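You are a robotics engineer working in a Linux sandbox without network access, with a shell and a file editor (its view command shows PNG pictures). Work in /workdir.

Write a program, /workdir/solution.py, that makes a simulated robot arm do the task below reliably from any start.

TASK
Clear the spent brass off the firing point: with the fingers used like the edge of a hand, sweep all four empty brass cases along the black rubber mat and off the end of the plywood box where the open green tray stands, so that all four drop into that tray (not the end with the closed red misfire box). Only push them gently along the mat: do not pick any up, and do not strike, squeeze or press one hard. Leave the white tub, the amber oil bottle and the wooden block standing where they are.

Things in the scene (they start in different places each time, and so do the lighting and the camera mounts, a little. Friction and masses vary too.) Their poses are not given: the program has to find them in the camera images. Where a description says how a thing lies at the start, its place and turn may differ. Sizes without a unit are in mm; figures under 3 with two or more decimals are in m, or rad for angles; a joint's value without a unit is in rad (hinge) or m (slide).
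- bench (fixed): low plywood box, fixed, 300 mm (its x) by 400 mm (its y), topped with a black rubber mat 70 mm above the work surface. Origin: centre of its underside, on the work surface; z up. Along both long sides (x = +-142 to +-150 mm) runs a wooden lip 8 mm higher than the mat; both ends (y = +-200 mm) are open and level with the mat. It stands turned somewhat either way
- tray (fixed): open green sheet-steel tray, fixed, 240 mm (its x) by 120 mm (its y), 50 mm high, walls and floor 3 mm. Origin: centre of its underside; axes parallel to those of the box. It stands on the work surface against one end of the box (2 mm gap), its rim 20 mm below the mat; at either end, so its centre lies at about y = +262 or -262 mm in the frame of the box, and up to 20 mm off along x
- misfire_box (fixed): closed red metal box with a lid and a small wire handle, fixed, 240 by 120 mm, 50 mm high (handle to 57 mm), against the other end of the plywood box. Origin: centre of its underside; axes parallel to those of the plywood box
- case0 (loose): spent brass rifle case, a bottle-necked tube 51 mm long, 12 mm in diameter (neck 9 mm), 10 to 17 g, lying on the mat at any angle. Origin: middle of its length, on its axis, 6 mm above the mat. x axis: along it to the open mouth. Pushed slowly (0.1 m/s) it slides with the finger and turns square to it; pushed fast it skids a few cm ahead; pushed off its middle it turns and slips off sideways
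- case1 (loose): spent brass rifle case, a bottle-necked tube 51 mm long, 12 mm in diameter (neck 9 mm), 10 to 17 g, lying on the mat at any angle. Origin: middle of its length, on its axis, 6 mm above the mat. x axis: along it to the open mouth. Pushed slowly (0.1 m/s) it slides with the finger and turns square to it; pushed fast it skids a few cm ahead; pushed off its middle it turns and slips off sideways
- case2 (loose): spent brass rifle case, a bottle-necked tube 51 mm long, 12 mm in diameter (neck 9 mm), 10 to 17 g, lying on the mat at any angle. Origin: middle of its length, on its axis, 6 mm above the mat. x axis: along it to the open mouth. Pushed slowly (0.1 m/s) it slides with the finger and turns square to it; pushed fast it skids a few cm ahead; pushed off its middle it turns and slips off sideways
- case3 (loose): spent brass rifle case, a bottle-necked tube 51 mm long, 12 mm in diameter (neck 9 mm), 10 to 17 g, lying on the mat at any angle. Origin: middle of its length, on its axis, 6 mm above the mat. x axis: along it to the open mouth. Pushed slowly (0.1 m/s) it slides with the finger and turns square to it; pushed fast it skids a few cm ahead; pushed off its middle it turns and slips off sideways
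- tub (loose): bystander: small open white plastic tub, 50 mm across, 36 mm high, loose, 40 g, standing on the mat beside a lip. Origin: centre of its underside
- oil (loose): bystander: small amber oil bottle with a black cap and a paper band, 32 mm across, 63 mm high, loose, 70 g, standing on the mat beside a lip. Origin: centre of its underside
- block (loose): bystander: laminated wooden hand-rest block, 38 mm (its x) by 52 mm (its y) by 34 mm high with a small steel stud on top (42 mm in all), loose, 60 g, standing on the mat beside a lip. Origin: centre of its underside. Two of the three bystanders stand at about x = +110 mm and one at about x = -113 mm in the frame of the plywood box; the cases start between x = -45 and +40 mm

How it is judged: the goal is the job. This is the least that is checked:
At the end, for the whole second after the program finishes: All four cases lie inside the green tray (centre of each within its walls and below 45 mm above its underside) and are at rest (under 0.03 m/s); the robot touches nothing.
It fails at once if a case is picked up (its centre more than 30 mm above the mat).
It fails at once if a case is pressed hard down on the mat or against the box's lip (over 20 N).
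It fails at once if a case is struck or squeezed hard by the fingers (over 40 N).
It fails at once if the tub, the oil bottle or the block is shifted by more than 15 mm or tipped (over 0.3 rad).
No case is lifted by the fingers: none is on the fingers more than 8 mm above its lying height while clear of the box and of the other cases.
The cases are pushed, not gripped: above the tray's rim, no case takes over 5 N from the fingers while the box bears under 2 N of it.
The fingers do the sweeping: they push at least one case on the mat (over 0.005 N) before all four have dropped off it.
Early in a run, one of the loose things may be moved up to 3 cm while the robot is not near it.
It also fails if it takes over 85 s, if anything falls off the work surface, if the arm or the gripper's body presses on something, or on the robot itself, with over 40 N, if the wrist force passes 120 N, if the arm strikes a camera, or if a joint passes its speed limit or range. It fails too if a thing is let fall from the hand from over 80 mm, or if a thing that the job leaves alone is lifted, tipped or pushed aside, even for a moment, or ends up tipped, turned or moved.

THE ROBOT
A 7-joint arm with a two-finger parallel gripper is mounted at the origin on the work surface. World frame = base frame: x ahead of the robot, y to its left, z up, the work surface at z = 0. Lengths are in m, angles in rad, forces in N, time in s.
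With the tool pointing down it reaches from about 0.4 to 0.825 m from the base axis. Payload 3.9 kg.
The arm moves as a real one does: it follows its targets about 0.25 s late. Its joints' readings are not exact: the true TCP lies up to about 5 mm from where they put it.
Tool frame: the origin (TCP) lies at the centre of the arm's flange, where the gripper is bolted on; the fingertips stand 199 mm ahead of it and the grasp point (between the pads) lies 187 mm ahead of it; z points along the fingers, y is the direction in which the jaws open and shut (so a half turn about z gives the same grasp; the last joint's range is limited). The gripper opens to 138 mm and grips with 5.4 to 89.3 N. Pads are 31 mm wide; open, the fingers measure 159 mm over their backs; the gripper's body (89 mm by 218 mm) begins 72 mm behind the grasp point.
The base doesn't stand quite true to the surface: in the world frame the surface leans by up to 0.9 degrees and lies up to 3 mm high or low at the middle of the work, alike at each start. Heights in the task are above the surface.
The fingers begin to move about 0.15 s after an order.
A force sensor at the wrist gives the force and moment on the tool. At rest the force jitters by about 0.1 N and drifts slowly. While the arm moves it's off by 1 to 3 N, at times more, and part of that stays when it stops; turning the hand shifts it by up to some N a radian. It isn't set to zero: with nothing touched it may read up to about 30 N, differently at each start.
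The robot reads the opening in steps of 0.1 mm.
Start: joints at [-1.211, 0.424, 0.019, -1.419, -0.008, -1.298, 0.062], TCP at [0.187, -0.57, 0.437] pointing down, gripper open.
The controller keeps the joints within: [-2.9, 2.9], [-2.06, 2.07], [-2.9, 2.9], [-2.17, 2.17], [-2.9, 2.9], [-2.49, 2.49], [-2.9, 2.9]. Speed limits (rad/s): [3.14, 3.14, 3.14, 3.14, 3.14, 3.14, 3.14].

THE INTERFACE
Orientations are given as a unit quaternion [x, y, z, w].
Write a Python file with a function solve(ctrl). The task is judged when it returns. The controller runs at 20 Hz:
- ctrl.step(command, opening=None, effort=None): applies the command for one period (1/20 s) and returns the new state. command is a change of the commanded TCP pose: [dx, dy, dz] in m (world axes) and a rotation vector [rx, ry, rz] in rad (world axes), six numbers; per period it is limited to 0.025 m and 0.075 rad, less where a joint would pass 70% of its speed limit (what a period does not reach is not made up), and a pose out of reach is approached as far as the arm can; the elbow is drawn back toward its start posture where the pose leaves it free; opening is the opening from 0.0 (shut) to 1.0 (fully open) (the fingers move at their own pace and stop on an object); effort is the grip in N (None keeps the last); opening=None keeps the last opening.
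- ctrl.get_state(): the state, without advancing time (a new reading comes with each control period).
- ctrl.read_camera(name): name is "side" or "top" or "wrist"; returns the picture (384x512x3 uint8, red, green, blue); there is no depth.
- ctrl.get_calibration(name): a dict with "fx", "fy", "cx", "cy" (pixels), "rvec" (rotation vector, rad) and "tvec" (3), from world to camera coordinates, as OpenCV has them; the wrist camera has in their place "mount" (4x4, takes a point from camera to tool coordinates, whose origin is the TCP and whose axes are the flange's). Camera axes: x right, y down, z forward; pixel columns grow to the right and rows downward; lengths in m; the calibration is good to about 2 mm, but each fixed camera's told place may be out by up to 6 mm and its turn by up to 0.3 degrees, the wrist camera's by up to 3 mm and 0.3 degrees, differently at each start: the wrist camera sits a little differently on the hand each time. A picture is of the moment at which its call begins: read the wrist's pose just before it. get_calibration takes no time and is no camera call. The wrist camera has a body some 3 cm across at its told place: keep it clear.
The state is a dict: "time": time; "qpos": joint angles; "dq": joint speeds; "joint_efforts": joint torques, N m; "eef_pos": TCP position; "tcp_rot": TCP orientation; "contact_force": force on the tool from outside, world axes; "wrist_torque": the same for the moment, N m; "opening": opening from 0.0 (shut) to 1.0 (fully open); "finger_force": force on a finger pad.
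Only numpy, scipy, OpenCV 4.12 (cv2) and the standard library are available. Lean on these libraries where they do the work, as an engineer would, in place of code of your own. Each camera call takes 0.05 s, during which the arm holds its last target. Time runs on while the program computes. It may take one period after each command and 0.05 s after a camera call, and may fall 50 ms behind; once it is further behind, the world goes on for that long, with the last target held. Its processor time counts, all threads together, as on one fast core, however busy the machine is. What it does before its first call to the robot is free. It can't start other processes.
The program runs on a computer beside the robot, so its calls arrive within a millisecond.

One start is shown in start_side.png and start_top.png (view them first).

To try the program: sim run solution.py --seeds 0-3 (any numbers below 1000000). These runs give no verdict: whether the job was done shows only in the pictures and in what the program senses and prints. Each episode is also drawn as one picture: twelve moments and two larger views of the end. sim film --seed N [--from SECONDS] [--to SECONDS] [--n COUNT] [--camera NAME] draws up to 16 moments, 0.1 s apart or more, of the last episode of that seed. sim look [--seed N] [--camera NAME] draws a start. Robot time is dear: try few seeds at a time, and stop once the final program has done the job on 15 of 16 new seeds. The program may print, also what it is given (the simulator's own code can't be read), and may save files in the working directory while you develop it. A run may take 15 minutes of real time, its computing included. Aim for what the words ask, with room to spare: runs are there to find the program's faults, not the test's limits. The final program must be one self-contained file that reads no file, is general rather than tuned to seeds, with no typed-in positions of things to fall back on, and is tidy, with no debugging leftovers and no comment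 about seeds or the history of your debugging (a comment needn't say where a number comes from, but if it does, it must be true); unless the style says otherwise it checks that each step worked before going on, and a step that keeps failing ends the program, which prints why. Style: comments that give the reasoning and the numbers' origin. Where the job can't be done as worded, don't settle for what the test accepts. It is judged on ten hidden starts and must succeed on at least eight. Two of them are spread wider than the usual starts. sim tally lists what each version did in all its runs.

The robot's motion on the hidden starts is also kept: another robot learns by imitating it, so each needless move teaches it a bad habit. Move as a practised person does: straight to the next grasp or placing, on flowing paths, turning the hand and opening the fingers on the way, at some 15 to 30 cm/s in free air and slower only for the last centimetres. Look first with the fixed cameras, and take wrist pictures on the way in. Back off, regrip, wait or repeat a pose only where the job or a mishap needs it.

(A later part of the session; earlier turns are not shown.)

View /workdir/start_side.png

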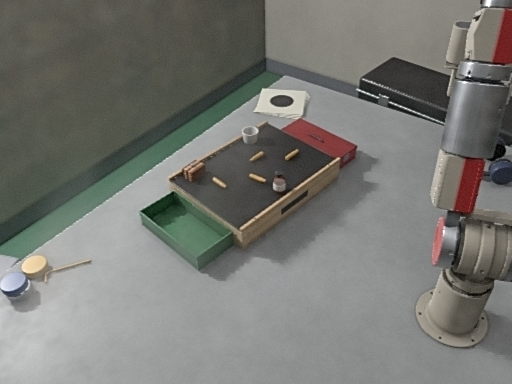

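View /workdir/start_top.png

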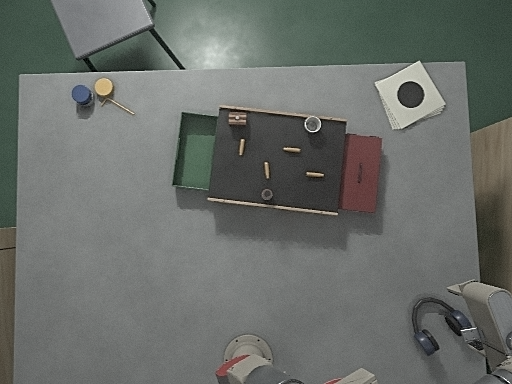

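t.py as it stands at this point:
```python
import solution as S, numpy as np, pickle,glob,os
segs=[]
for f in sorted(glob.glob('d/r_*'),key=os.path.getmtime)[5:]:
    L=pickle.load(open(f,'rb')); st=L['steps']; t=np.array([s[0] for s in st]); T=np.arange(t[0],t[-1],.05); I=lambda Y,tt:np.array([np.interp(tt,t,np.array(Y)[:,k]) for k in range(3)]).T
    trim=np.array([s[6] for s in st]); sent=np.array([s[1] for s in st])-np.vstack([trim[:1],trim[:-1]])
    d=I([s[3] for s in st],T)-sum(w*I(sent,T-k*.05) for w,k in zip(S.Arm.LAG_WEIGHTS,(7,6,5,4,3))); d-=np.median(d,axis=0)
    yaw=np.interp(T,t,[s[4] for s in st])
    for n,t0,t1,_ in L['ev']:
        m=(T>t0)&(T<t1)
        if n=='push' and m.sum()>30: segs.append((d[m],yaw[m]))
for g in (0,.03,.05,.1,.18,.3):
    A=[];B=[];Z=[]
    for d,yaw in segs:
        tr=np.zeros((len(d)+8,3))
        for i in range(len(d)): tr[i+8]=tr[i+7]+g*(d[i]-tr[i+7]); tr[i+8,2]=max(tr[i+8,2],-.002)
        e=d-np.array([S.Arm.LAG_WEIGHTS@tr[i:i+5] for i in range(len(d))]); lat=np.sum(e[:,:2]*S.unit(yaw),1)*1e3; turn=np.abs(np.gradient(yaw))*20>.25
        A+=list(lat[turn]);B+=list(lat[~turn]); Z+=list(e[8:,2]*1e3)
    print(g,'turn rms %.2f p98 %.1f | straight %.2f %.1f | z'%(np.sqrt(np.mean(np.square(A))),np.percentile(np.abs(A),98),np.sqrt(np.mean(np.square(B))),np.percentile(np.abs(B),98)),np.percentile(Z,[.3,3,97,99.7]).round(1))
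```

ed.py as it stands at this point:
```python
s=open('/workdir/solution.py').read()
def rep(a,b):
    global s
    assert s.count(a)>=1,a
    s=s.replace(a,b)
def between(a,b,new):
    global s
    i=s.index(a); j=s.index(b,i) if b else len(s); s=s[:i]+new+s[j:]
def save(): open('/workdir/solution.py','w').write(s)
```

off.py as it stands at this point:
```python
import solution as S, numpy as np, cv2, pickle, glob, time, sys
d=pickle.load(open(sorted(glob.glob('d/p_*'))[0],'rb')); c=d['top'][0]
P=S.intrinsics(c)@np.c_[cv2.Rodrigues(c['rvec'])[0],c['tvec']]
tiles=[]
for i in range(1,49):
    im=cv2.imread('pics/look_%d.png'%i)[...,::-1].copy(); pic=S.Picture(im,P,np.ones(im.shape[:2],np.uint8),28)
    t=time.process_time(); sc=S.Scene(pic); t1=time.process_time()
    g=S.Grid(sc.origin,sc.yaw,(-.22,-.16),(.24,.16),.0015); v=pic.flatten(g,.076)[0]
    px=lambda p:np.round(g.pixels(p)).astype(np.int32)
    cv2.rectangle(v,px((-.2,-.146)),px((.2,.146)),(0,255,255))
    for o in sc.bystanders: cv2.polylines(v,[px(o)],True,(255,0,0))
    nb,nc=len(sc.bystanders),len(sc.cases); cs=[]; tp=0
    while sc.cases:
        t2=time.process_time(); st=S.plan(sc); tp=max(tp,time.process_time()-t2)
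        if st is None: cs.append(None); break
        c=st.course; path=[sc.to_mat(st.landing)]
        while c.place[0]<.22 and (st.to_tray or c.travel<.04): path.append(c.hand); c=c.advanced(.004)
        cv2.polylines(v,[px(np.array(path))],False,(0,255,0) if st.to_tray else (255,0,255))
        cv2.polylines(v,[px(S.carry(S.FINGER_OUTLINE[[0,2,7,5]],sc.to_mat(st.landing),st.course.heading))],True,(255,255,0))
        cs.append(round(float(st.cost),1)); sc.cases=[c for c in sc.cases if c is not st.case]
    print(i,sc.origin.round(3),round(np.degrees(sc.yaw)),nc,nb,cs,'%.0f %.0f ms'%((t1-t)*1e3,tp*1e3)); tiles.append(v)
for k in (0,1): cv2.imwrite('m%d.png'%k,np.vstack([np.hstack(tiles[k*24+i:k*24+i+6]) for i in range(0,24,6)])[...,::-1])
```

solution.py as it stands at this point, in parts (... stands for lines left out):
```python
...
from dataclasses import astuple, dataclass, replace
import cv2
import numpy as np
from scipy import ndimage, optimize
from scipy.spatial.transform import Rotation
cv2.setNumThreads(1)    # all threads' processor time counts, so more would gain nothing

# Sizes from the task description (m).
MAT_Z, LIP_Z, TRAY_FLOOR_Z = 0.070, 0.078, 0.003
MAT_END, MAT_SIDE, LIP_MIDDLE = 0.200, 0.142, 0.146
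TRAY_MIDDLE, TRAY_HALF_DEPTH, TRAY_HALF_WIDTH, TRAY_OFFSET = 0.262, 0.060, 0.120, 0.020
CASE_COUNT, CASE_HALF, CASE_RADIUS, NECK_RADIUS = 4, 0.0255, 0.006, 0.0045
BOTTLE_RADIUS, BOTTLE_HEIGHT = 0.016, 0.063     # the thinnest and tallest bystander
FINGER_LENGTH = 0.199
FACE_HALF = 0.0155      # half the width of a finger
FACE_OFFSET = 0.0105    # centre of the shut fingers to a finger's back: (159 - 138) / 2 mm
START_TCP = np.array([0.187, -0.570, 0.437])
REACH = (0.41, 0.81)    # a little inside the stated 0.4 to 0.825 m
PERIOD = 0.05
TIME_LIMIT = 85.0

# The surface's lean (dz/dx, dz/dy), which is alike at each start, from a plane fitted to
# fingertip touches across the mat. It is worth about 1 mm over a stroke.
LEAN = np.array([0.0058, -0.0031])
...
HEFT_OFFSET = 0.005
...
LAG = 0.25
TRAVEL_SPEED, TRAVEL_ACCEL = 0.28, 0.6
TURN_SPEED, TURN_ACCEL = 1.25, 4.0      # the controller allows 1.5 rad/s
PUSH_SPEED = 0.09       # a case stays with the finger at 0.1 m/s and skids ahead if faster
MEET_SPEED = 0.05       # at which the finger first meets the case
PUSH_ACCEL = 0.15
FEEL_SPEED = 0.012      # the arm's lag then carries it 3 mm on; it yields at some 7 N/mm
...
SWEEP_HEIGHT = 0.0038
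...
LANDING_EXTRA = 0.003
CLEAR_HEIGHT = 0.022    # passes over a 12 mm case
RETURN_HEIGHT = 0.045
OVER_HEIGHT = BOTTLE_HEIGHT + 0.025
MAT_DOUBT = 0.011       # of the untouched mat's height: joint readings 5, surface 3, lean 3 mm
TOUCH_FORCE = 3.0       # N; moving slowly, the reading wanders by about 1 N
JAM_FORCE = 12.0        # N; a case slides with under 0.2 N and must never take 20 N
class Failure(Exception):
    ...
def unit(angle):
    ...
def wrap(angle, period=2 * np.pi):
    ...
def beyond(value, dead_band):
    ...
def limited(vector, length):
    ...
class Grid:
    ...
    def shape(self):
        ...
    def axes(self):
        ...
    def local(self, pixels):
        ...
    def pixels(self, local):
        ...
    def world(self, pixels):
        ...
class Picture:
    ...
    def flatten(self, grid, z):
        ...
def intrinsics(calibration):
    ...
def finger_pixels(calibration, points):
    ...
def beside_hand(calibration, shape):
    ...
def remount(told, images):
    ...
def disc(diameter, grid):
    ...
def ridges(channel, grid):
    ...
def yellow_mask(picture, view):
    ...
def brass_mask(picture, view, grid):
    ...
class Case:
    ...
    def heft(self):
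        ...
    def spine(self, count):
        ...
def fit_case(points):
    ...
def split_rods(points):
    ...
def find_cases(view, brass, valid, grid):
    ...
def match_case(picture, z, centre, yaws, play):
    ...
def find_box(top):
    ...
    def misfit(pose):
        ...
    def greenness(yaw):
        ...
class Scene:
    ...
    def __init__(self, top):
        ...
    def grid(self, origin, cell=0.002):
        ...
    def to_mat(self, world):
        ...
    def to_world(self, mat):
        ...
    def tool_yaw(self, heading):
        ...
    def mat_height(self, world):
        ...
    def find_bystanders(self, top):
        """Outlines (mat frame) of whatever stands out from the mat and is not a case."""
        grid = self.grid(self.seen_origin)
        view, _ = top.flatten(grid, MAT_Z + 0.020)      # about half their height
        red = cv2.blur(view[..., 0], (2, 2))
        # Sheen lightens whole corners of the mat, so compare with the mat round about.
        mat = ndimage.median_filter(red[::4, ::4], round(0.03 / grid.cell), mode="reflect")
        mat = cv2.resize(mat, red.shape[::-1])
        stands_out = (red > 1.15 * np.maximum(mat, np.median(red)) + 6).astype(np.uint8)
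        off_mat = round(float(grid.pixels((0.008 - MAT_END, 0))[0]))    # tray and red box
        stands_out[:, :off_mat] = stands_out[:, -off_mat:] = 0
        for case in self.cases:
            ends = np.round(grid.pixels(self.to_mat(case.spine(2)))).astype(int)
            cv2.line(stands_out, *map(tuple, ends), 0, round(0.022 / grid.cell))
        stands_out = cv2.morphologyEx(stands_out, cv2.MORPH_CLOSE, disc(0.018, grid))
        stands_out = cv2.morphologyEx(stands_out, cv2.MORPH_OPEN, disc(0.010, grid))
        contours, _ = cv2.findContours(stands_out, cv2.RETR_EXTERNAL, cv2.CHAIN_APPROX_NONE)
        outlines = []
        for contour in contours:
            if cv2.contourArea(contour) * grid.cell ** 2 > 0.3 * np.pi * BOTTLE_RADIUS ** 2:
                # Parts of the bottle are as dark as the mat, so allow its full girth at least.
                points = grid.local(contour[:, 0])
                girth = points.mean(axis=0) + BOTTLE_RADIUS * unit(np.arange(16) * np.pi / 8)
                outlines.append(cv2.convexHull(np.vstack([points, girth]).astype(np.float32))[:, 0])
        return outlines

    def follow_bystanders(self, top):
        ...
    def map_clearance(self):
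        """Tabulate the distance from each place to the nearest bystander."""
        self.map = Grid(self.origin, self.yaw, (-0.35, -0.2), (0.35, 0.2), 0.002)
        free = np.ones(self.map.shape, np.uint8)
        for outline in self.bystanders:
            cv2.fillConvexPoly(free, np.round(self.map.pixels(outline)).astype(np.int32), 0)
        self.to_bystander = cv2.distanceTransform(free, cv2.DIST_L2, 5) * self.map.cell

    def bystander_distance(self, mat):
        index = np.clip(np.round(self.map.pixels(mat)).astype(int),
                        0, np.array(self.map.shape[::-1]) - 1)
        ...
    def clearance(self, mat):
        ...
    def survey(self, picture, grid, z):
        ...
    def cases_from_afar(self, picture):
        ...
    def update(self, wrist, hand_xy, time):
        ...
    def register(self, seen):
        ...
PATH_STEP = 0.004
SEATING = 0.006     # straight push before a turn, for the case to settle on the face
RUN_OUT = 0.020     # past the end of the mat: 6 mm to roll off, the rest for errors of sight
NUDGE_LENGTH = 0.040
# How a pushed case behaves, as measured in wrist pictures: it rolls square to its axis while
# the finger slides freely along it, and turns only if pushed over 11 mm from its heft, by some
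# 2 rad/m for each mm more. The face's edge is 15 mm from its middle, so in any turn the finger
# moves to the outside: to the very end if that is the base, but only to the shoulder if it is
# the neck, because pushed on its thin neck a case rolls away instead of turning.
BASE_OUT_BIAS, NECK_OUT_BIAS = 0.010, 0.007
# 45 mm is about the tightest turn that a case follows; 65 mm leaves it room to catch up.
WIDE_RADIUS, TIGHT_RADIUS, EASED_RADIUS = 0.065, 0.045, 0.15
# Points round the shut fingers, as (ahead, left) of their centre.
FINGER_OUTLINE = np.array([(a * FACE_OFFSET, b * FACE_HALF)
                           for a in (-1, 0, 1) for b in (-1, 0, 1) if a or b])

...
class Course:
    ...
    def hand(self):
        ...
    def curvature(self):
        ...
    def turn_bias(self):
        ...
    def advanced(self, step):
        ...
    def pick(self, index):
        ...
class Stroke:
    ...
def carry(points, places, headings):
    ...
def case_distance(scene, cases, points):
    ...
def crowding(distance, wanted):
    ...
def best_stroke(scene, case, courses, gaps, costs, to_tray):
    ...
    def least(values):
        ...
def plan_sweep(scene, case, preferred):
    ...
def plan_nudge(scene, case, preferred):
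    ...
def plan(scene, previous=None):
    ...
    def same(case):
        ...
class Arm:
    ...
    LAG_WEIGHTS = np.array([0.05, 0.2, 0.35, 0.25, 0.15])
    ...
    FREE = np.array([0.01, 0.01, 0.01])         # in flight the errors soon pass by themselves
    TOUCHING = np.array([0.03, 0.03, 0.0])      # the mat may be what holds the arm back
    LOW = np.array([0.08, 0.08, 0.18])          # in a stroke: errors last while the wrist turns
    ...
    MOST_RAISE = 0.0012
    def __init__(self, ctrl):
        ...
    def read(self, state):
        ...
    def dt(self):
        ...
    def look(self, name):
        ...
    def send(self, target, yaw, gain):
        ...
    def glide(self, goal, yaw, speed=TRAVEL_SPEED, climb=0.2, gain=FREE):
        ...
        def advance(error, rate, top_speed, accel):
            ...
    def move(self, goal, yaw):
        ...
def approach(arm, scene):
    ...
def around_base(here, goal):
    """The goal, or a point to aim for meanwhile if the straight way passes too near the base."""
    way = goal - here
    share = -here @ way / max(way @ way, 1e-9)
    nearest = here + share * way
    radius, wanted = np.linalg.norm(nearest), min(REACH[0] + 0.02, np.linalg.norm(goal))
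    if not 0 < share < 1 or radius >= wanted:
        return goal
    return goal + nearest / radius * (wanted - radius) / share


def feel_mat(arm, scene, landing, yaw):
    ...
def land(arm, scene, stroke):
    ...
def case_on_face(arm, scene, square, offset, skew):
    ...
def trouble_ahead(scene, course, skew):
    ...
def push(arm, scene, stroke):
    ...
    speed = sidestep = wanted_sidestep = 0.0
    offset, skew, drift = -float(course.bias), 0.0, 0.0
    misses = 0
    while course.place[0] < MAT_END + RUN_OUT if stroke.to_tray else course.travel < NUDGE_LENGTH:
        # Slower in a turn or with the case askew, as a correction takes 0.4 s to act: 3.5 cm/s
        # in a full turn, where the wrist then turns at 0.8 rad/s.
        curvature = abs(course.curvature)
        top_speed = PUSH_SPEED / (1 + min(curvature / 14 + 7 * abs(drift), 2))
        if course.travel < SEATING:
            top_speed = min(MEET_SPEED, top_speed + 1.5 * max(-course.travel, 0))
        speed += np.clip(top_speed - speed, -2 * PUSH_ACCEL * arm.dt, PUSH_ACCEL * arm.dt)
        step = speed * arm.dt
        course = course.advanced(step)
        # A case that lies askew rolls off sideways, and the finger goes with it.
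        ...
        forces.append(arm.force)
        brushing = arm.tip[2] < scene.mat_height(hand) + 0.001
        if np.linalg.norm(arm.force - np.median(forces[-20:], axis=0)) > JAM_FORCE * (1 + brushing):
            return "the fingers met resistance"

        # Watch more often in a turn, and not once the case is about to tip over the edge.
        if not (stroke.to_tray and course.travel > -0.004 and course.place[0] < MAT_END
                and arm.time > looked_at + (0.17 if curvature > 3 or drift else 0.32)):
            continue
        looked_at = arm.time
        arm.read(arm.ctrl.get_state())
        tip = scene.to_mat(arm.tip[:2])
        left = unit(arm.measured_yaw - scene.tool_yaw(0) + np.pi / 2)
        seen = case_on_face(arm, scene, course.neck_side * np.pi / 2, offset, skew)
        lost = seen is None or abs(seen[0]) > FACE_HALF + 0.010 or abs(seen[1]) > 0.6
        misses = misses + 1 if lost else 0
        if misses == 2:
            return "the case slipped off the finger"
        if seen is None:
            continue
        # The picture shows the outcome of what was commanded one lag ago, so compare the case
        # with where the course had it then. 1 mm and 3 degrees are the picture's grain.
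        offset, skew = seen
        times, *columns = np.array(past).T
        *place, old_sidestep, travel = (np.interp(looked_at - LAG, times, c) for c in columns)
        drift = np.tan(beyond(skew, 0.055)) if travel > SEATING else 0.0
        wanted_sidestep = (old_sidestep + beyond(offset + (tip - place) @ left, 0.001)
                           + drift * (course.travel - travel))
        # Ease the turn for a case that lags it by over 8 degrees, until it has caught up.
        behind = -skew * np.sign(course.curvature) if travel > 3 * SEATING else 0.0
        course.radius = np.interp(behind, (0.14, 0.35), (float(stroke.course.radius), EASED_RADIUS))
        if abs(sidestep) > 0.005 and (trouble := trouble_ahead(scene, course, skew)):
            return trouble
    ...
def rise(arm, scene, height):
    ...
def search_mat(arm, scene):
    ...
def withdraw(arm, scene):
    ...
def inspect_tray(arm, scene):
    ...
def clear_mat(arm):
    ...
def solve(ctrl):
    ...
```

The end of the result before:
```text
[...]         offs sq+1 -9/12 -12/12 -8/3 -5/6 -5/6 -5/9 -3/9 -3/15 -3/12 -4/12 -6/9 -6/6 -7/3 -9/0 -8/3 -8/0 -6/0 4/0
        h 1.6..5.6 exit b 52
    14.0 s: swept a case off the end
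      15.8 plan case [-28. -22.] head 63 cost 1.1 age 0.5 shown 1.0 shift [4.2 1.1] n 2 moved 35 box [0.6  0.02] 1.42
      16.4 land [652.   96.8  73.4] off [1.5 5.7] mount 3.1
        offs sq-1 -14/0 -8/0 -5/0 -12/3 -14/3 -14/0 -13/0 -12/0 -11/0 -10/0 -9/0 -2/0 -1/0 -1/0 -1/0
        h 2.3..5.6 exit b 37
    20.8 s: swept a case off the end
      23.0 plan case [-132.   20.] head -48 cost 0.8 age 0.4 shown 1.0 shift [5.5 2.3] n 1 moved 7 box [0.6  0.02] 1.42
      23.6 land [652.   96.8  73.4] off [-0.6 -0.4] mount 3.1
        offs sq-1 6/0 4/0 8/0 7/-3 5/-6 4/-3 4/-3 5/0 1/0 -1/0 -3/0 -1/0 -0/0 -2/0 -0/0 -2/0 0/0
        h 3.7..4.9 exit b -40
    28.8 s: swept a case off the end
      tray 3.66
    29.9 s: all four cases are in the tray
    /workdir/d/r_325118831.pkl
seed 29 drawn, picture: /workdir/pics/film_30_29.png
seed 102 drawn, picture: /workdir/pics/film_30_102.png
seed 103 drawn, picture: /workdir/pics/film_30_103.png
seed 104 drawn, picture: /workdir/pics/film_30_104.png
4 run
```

```bash
cd /workdir; python3 ext2.py; cat > t.py <<'E'
import numpy as np
R=np.load('d/R.npy')
e=[1.5,4,7,11,16,45]
print('      ',*['%9s'%('%g..%g'%(a,b)) for a,b in zip(e,e[1:])])
for lo in range(-2,18,2):
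    r=[]
    for a,b in zip(e,e[1:]):
        m=(R[:,3]>=lo)&(R[:,3]<lo+2)&(R[:,4]>=a)&(R[:,4]<b)
        r.append('%5.0f(%2d)'%(np.average(R[m,5],weights=R[m,7]),m.sum()) if m.any() else ' '*9)
    print('%3d   '%lo,*r)
import solution as S, cv2, pickle
L=pickle.load(open('d/r_325118831.pkl','rb')); o,y,b=L['scene']; g=S.Grid(o,y,(-.226,-.17),(.226,.17),.002); w=L['pics'][0]
p=S.Picture(w[2],w[3],np.ones((384,512),np.uint8),28); v,va=p.flatten(g,.09); v=cv2.resize(v,None,fx=4,fy=4)
for k in b: cv2.polylines(v,[np.round(4*g.pixels(k)).astype(np.int32)],True,(255,0,0))
cv2.imwrite('m.png',v[...,::-1])
E
python3 t.py; cat > probe4.py <<'E'
import sys,types,numpy as np
S=types.ModuleType('sol'); sys.modules['sol']=S; exec(open('/workdir/solution.py').read(),S.__dict__)
def solve(ctrl):
    a=S.Arm(ctrl); a.FREE[:]=0
    for p in [(.3,-.35,.2),(.3,-.35,.077)]+[(*(r*S.unit(-.86)),.077) for r in (.41,.40,.39,.38,.365,.44)]:
        a.move(np.array(p),-.8)
        for i in range(16): a.glide(np.array(p),-.8)
        print(round(np.hypot(*p[:2]),3),((a.tip-p)*1e3).round(1),a.rotation[:,2].round(3),a.state['qpos'].round(2))
E
sim run probe4.py --seeds 1
```

View /workdir/m.png

```text
          1.5..4      4..7     7..11    11..16    16..45
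 -2        2( 6)    -3( 3)     0( 2)    10( 1)     0( 1)
  0        4( 7)    17( 1)     0( 1)               6( 4)
  2        7( 6)    10( 8)    11( 4)    11( 6)     5( 2)
  4       12(24)    16(19)    17(13)    23( 2)    13( 1)
  6       10(17)    20( 8)    15( 6)    23( 4)          
  8        8( 7)    16( 2)    18( 4)    27( 1)     3( 2)
 10       16( 2)    17( 2)    13( 2)    22( 1)          
 12       10( 2)              17( 2)     7( 2)          
 14                            2( 1)                    
 16                                                     
seed 1: ran (11.75 s)
  peaks (forces smoothed over 0.04 s; joint_speed as a share of its limit): {'wrist_N': 3.15, 'joint_speed': 0.2}
  printed:
    0.461 [ 0.1 -0.1  0.1] [ 0.001 -0.003 -1.   ] [-0.85  0.18  0.07 -1.86 -0.02 -1.1   0.04]
    0.461 [0.1 0.3 0.2] [-0.001  0.001 -1.   ] [-0.79  0.35 -0.   -2.   -0.   -0.79  0.02]
    0.41 [0.7 0.  0.3] [ 0.001 -0.001 -1.   ] [-0.73  0.28 -0.06 -2.12  0.02 -0.75  0.01]
    0.4 [ 0.8 -0.3  0.3] [ 0.001 -0.001 -1.   ] [-0.7   0.27 -0.09 -2.13  0.04 -0.74 -0.  ]
    0.39 [0.5 0.  0.2] [-0.  0. -1.] [-0.66  0.26 -0.14 -2.15  0.05 -0.74 -0.02]
    0.38 [ 0.6 -0.1  0.5] [ 0.001 -0.    -1.   ] [-0.58  0.26 -0.22 -2.16  0.08 -0.73 -0.05]
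    0.365 [ 0.4 -0.1  0.3] [-0.001  0.    -1.   ] [-0.42  0.27 -0.4  -2.16  0.16 -0.73 -0.12]
    0.44 [0.4 0.2 0.1] [ 0.002  0.001 -1.   ] [-0.51  0.39 -0.35 -1.99  0.19 -0.79 -0.15]
seed 1 drawn, picture: /workdir/pics/film_31_1.png
1 run
```

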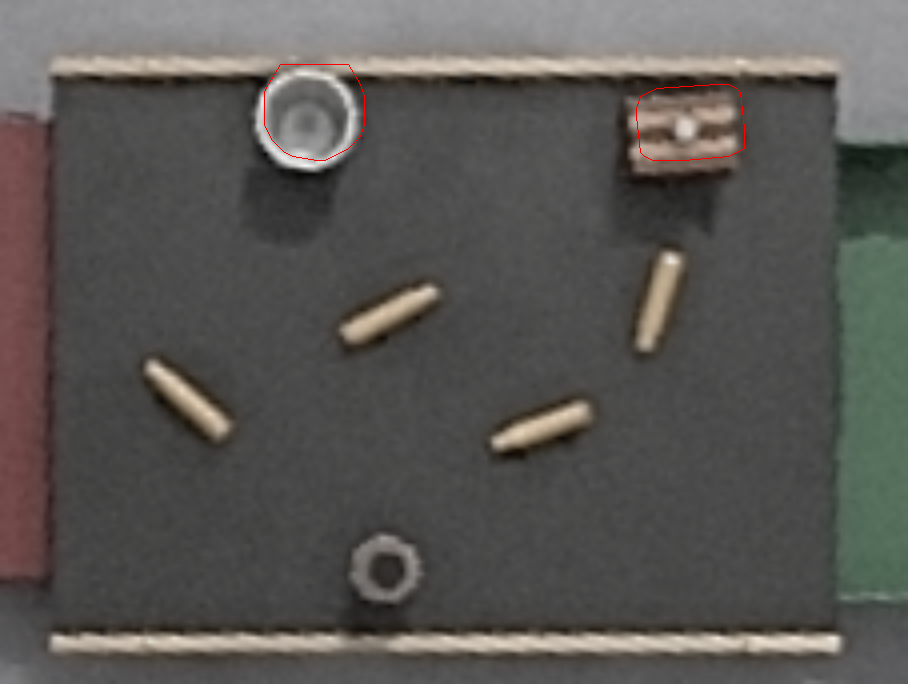

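```bash
cd /workdir; python3 - <<'E'
from ed import *
rep("REACH = (0.41, 0.81)    # a little inside the stated 0.4 to 0.825 m","REACH = (0.39, 0.815)   # stated: about 0.4 to 0.825 m; tried at the mat's height: in to 0.365")
rep("min(REACH[0] + 0.02,","min(REACH[0] + 0.04,")
rep('''        stands_out = cv2.morphologyEx(stands_out, cv2.MORPH_OPEN, disc(0.010, grid))
''','''        # From above, the bottle is only a ring round its black cap.
        stands_out = ndimage.binary_fill_holes(stands_out).astype(np.uint8)
        stands_out = cv2.morphologyEx(stands_out, cv2.MORPH_OPEN, disc(0.010, grid))
''')
rep("red > 1.15 * np.maximum(mat, np.median(red)) + 6","red > 1.12 * np.maximum(mat, np.median(red)) + 5")
rep('''            cv2.fillConvexPoly(free, np.round(self.map.pixels(outline)).astype(np.int32), 0)
''','''            cv2.fillConvexPoly(free, np.round(self.map.pixels(outline)).astype(np.int32), 0)
        if len(self.bystanders) < BYSTANDER_COUNT:
            # The missing one stands somewhere beside a lip, so keep 55 mm from both.
            across = self.map.low[1] + self.map.cell * np.arange(len(free))
            free[np.abs(across) > MAT_SIDE - 0.055] = 0
''')
rep("BOTTLE_RADIUS, BOTTLE_HEIGHT =","BYSTANDER_COUNT = 3\nBOTTLE_RADIUS, BOTTLE_HEIGHT =")
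rep("NECK_OUT_BIAS = 0.010, 0.007","NECK_OUT_BIAS = 0.010, 0.0075")
rep("had it then. 1 mm and 3 degrees are the picture's grain.","had it then. The dead bands are the match's grain. A case askew\n        # rides on the face's outer edge, which in a turn runs faster than its middle.")
rep("np.tan(beyond(skew, 0.055))","1.2 * np.tan(beyond(skew, 0.035))")
rep("@ left, 0.001)","@ left, 0.0005)")
rep("curvature > 3 or drift else","curvature > 3 or abs(skew) > 0.07 else")
rep("7 * abs(drift)","5 * abs(drift)")
save()
E
for s in $(seq 200 263) 104; do sim look --seed $s --camera top >/dev/null; done; ls pics/look* | wc -l
sed -i 's/for i in range(1,49):/for i in list(range(1,49))+list(range(57,122)):/; s/for k in (0,1): cv2.imwrite(.m%d.png.%k,np.vstack(\[np.hstack(tiles\[k\*24+i:k\*24+i+6\]) for i in range(0,24,6)\])/tiles=tiles[-66:]\nfor k in (0,): cv2.imwrite("m%d.png"%k,np.vstack([np.hstack(tiles[i:i+6]) for i in range(0,66,6)])/' off.py; python3 off.py > o.txt; wc -l o.txt; grep -v ' 4 3 \[' o.txt; grep -E 'None|[ \[]([5-9]|1[0-9])\.[0-9][],]' o.txt
```

View /workdir/m0.png

```text
121
113 o.txt
15 [ 0.522 -0.119] -93 4 3 [0.7, 0.4, 0.1, 7.5] 54 30 ms
27 [ 0.631 -0.067] -102 4 3 [0.8, 1.5, 5.0, 1.2] 44 24 ms
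103 [0.557 0.019] -87 4 3 [1.9, 1.0, 1.0, 6.0] 42 15 ms
```

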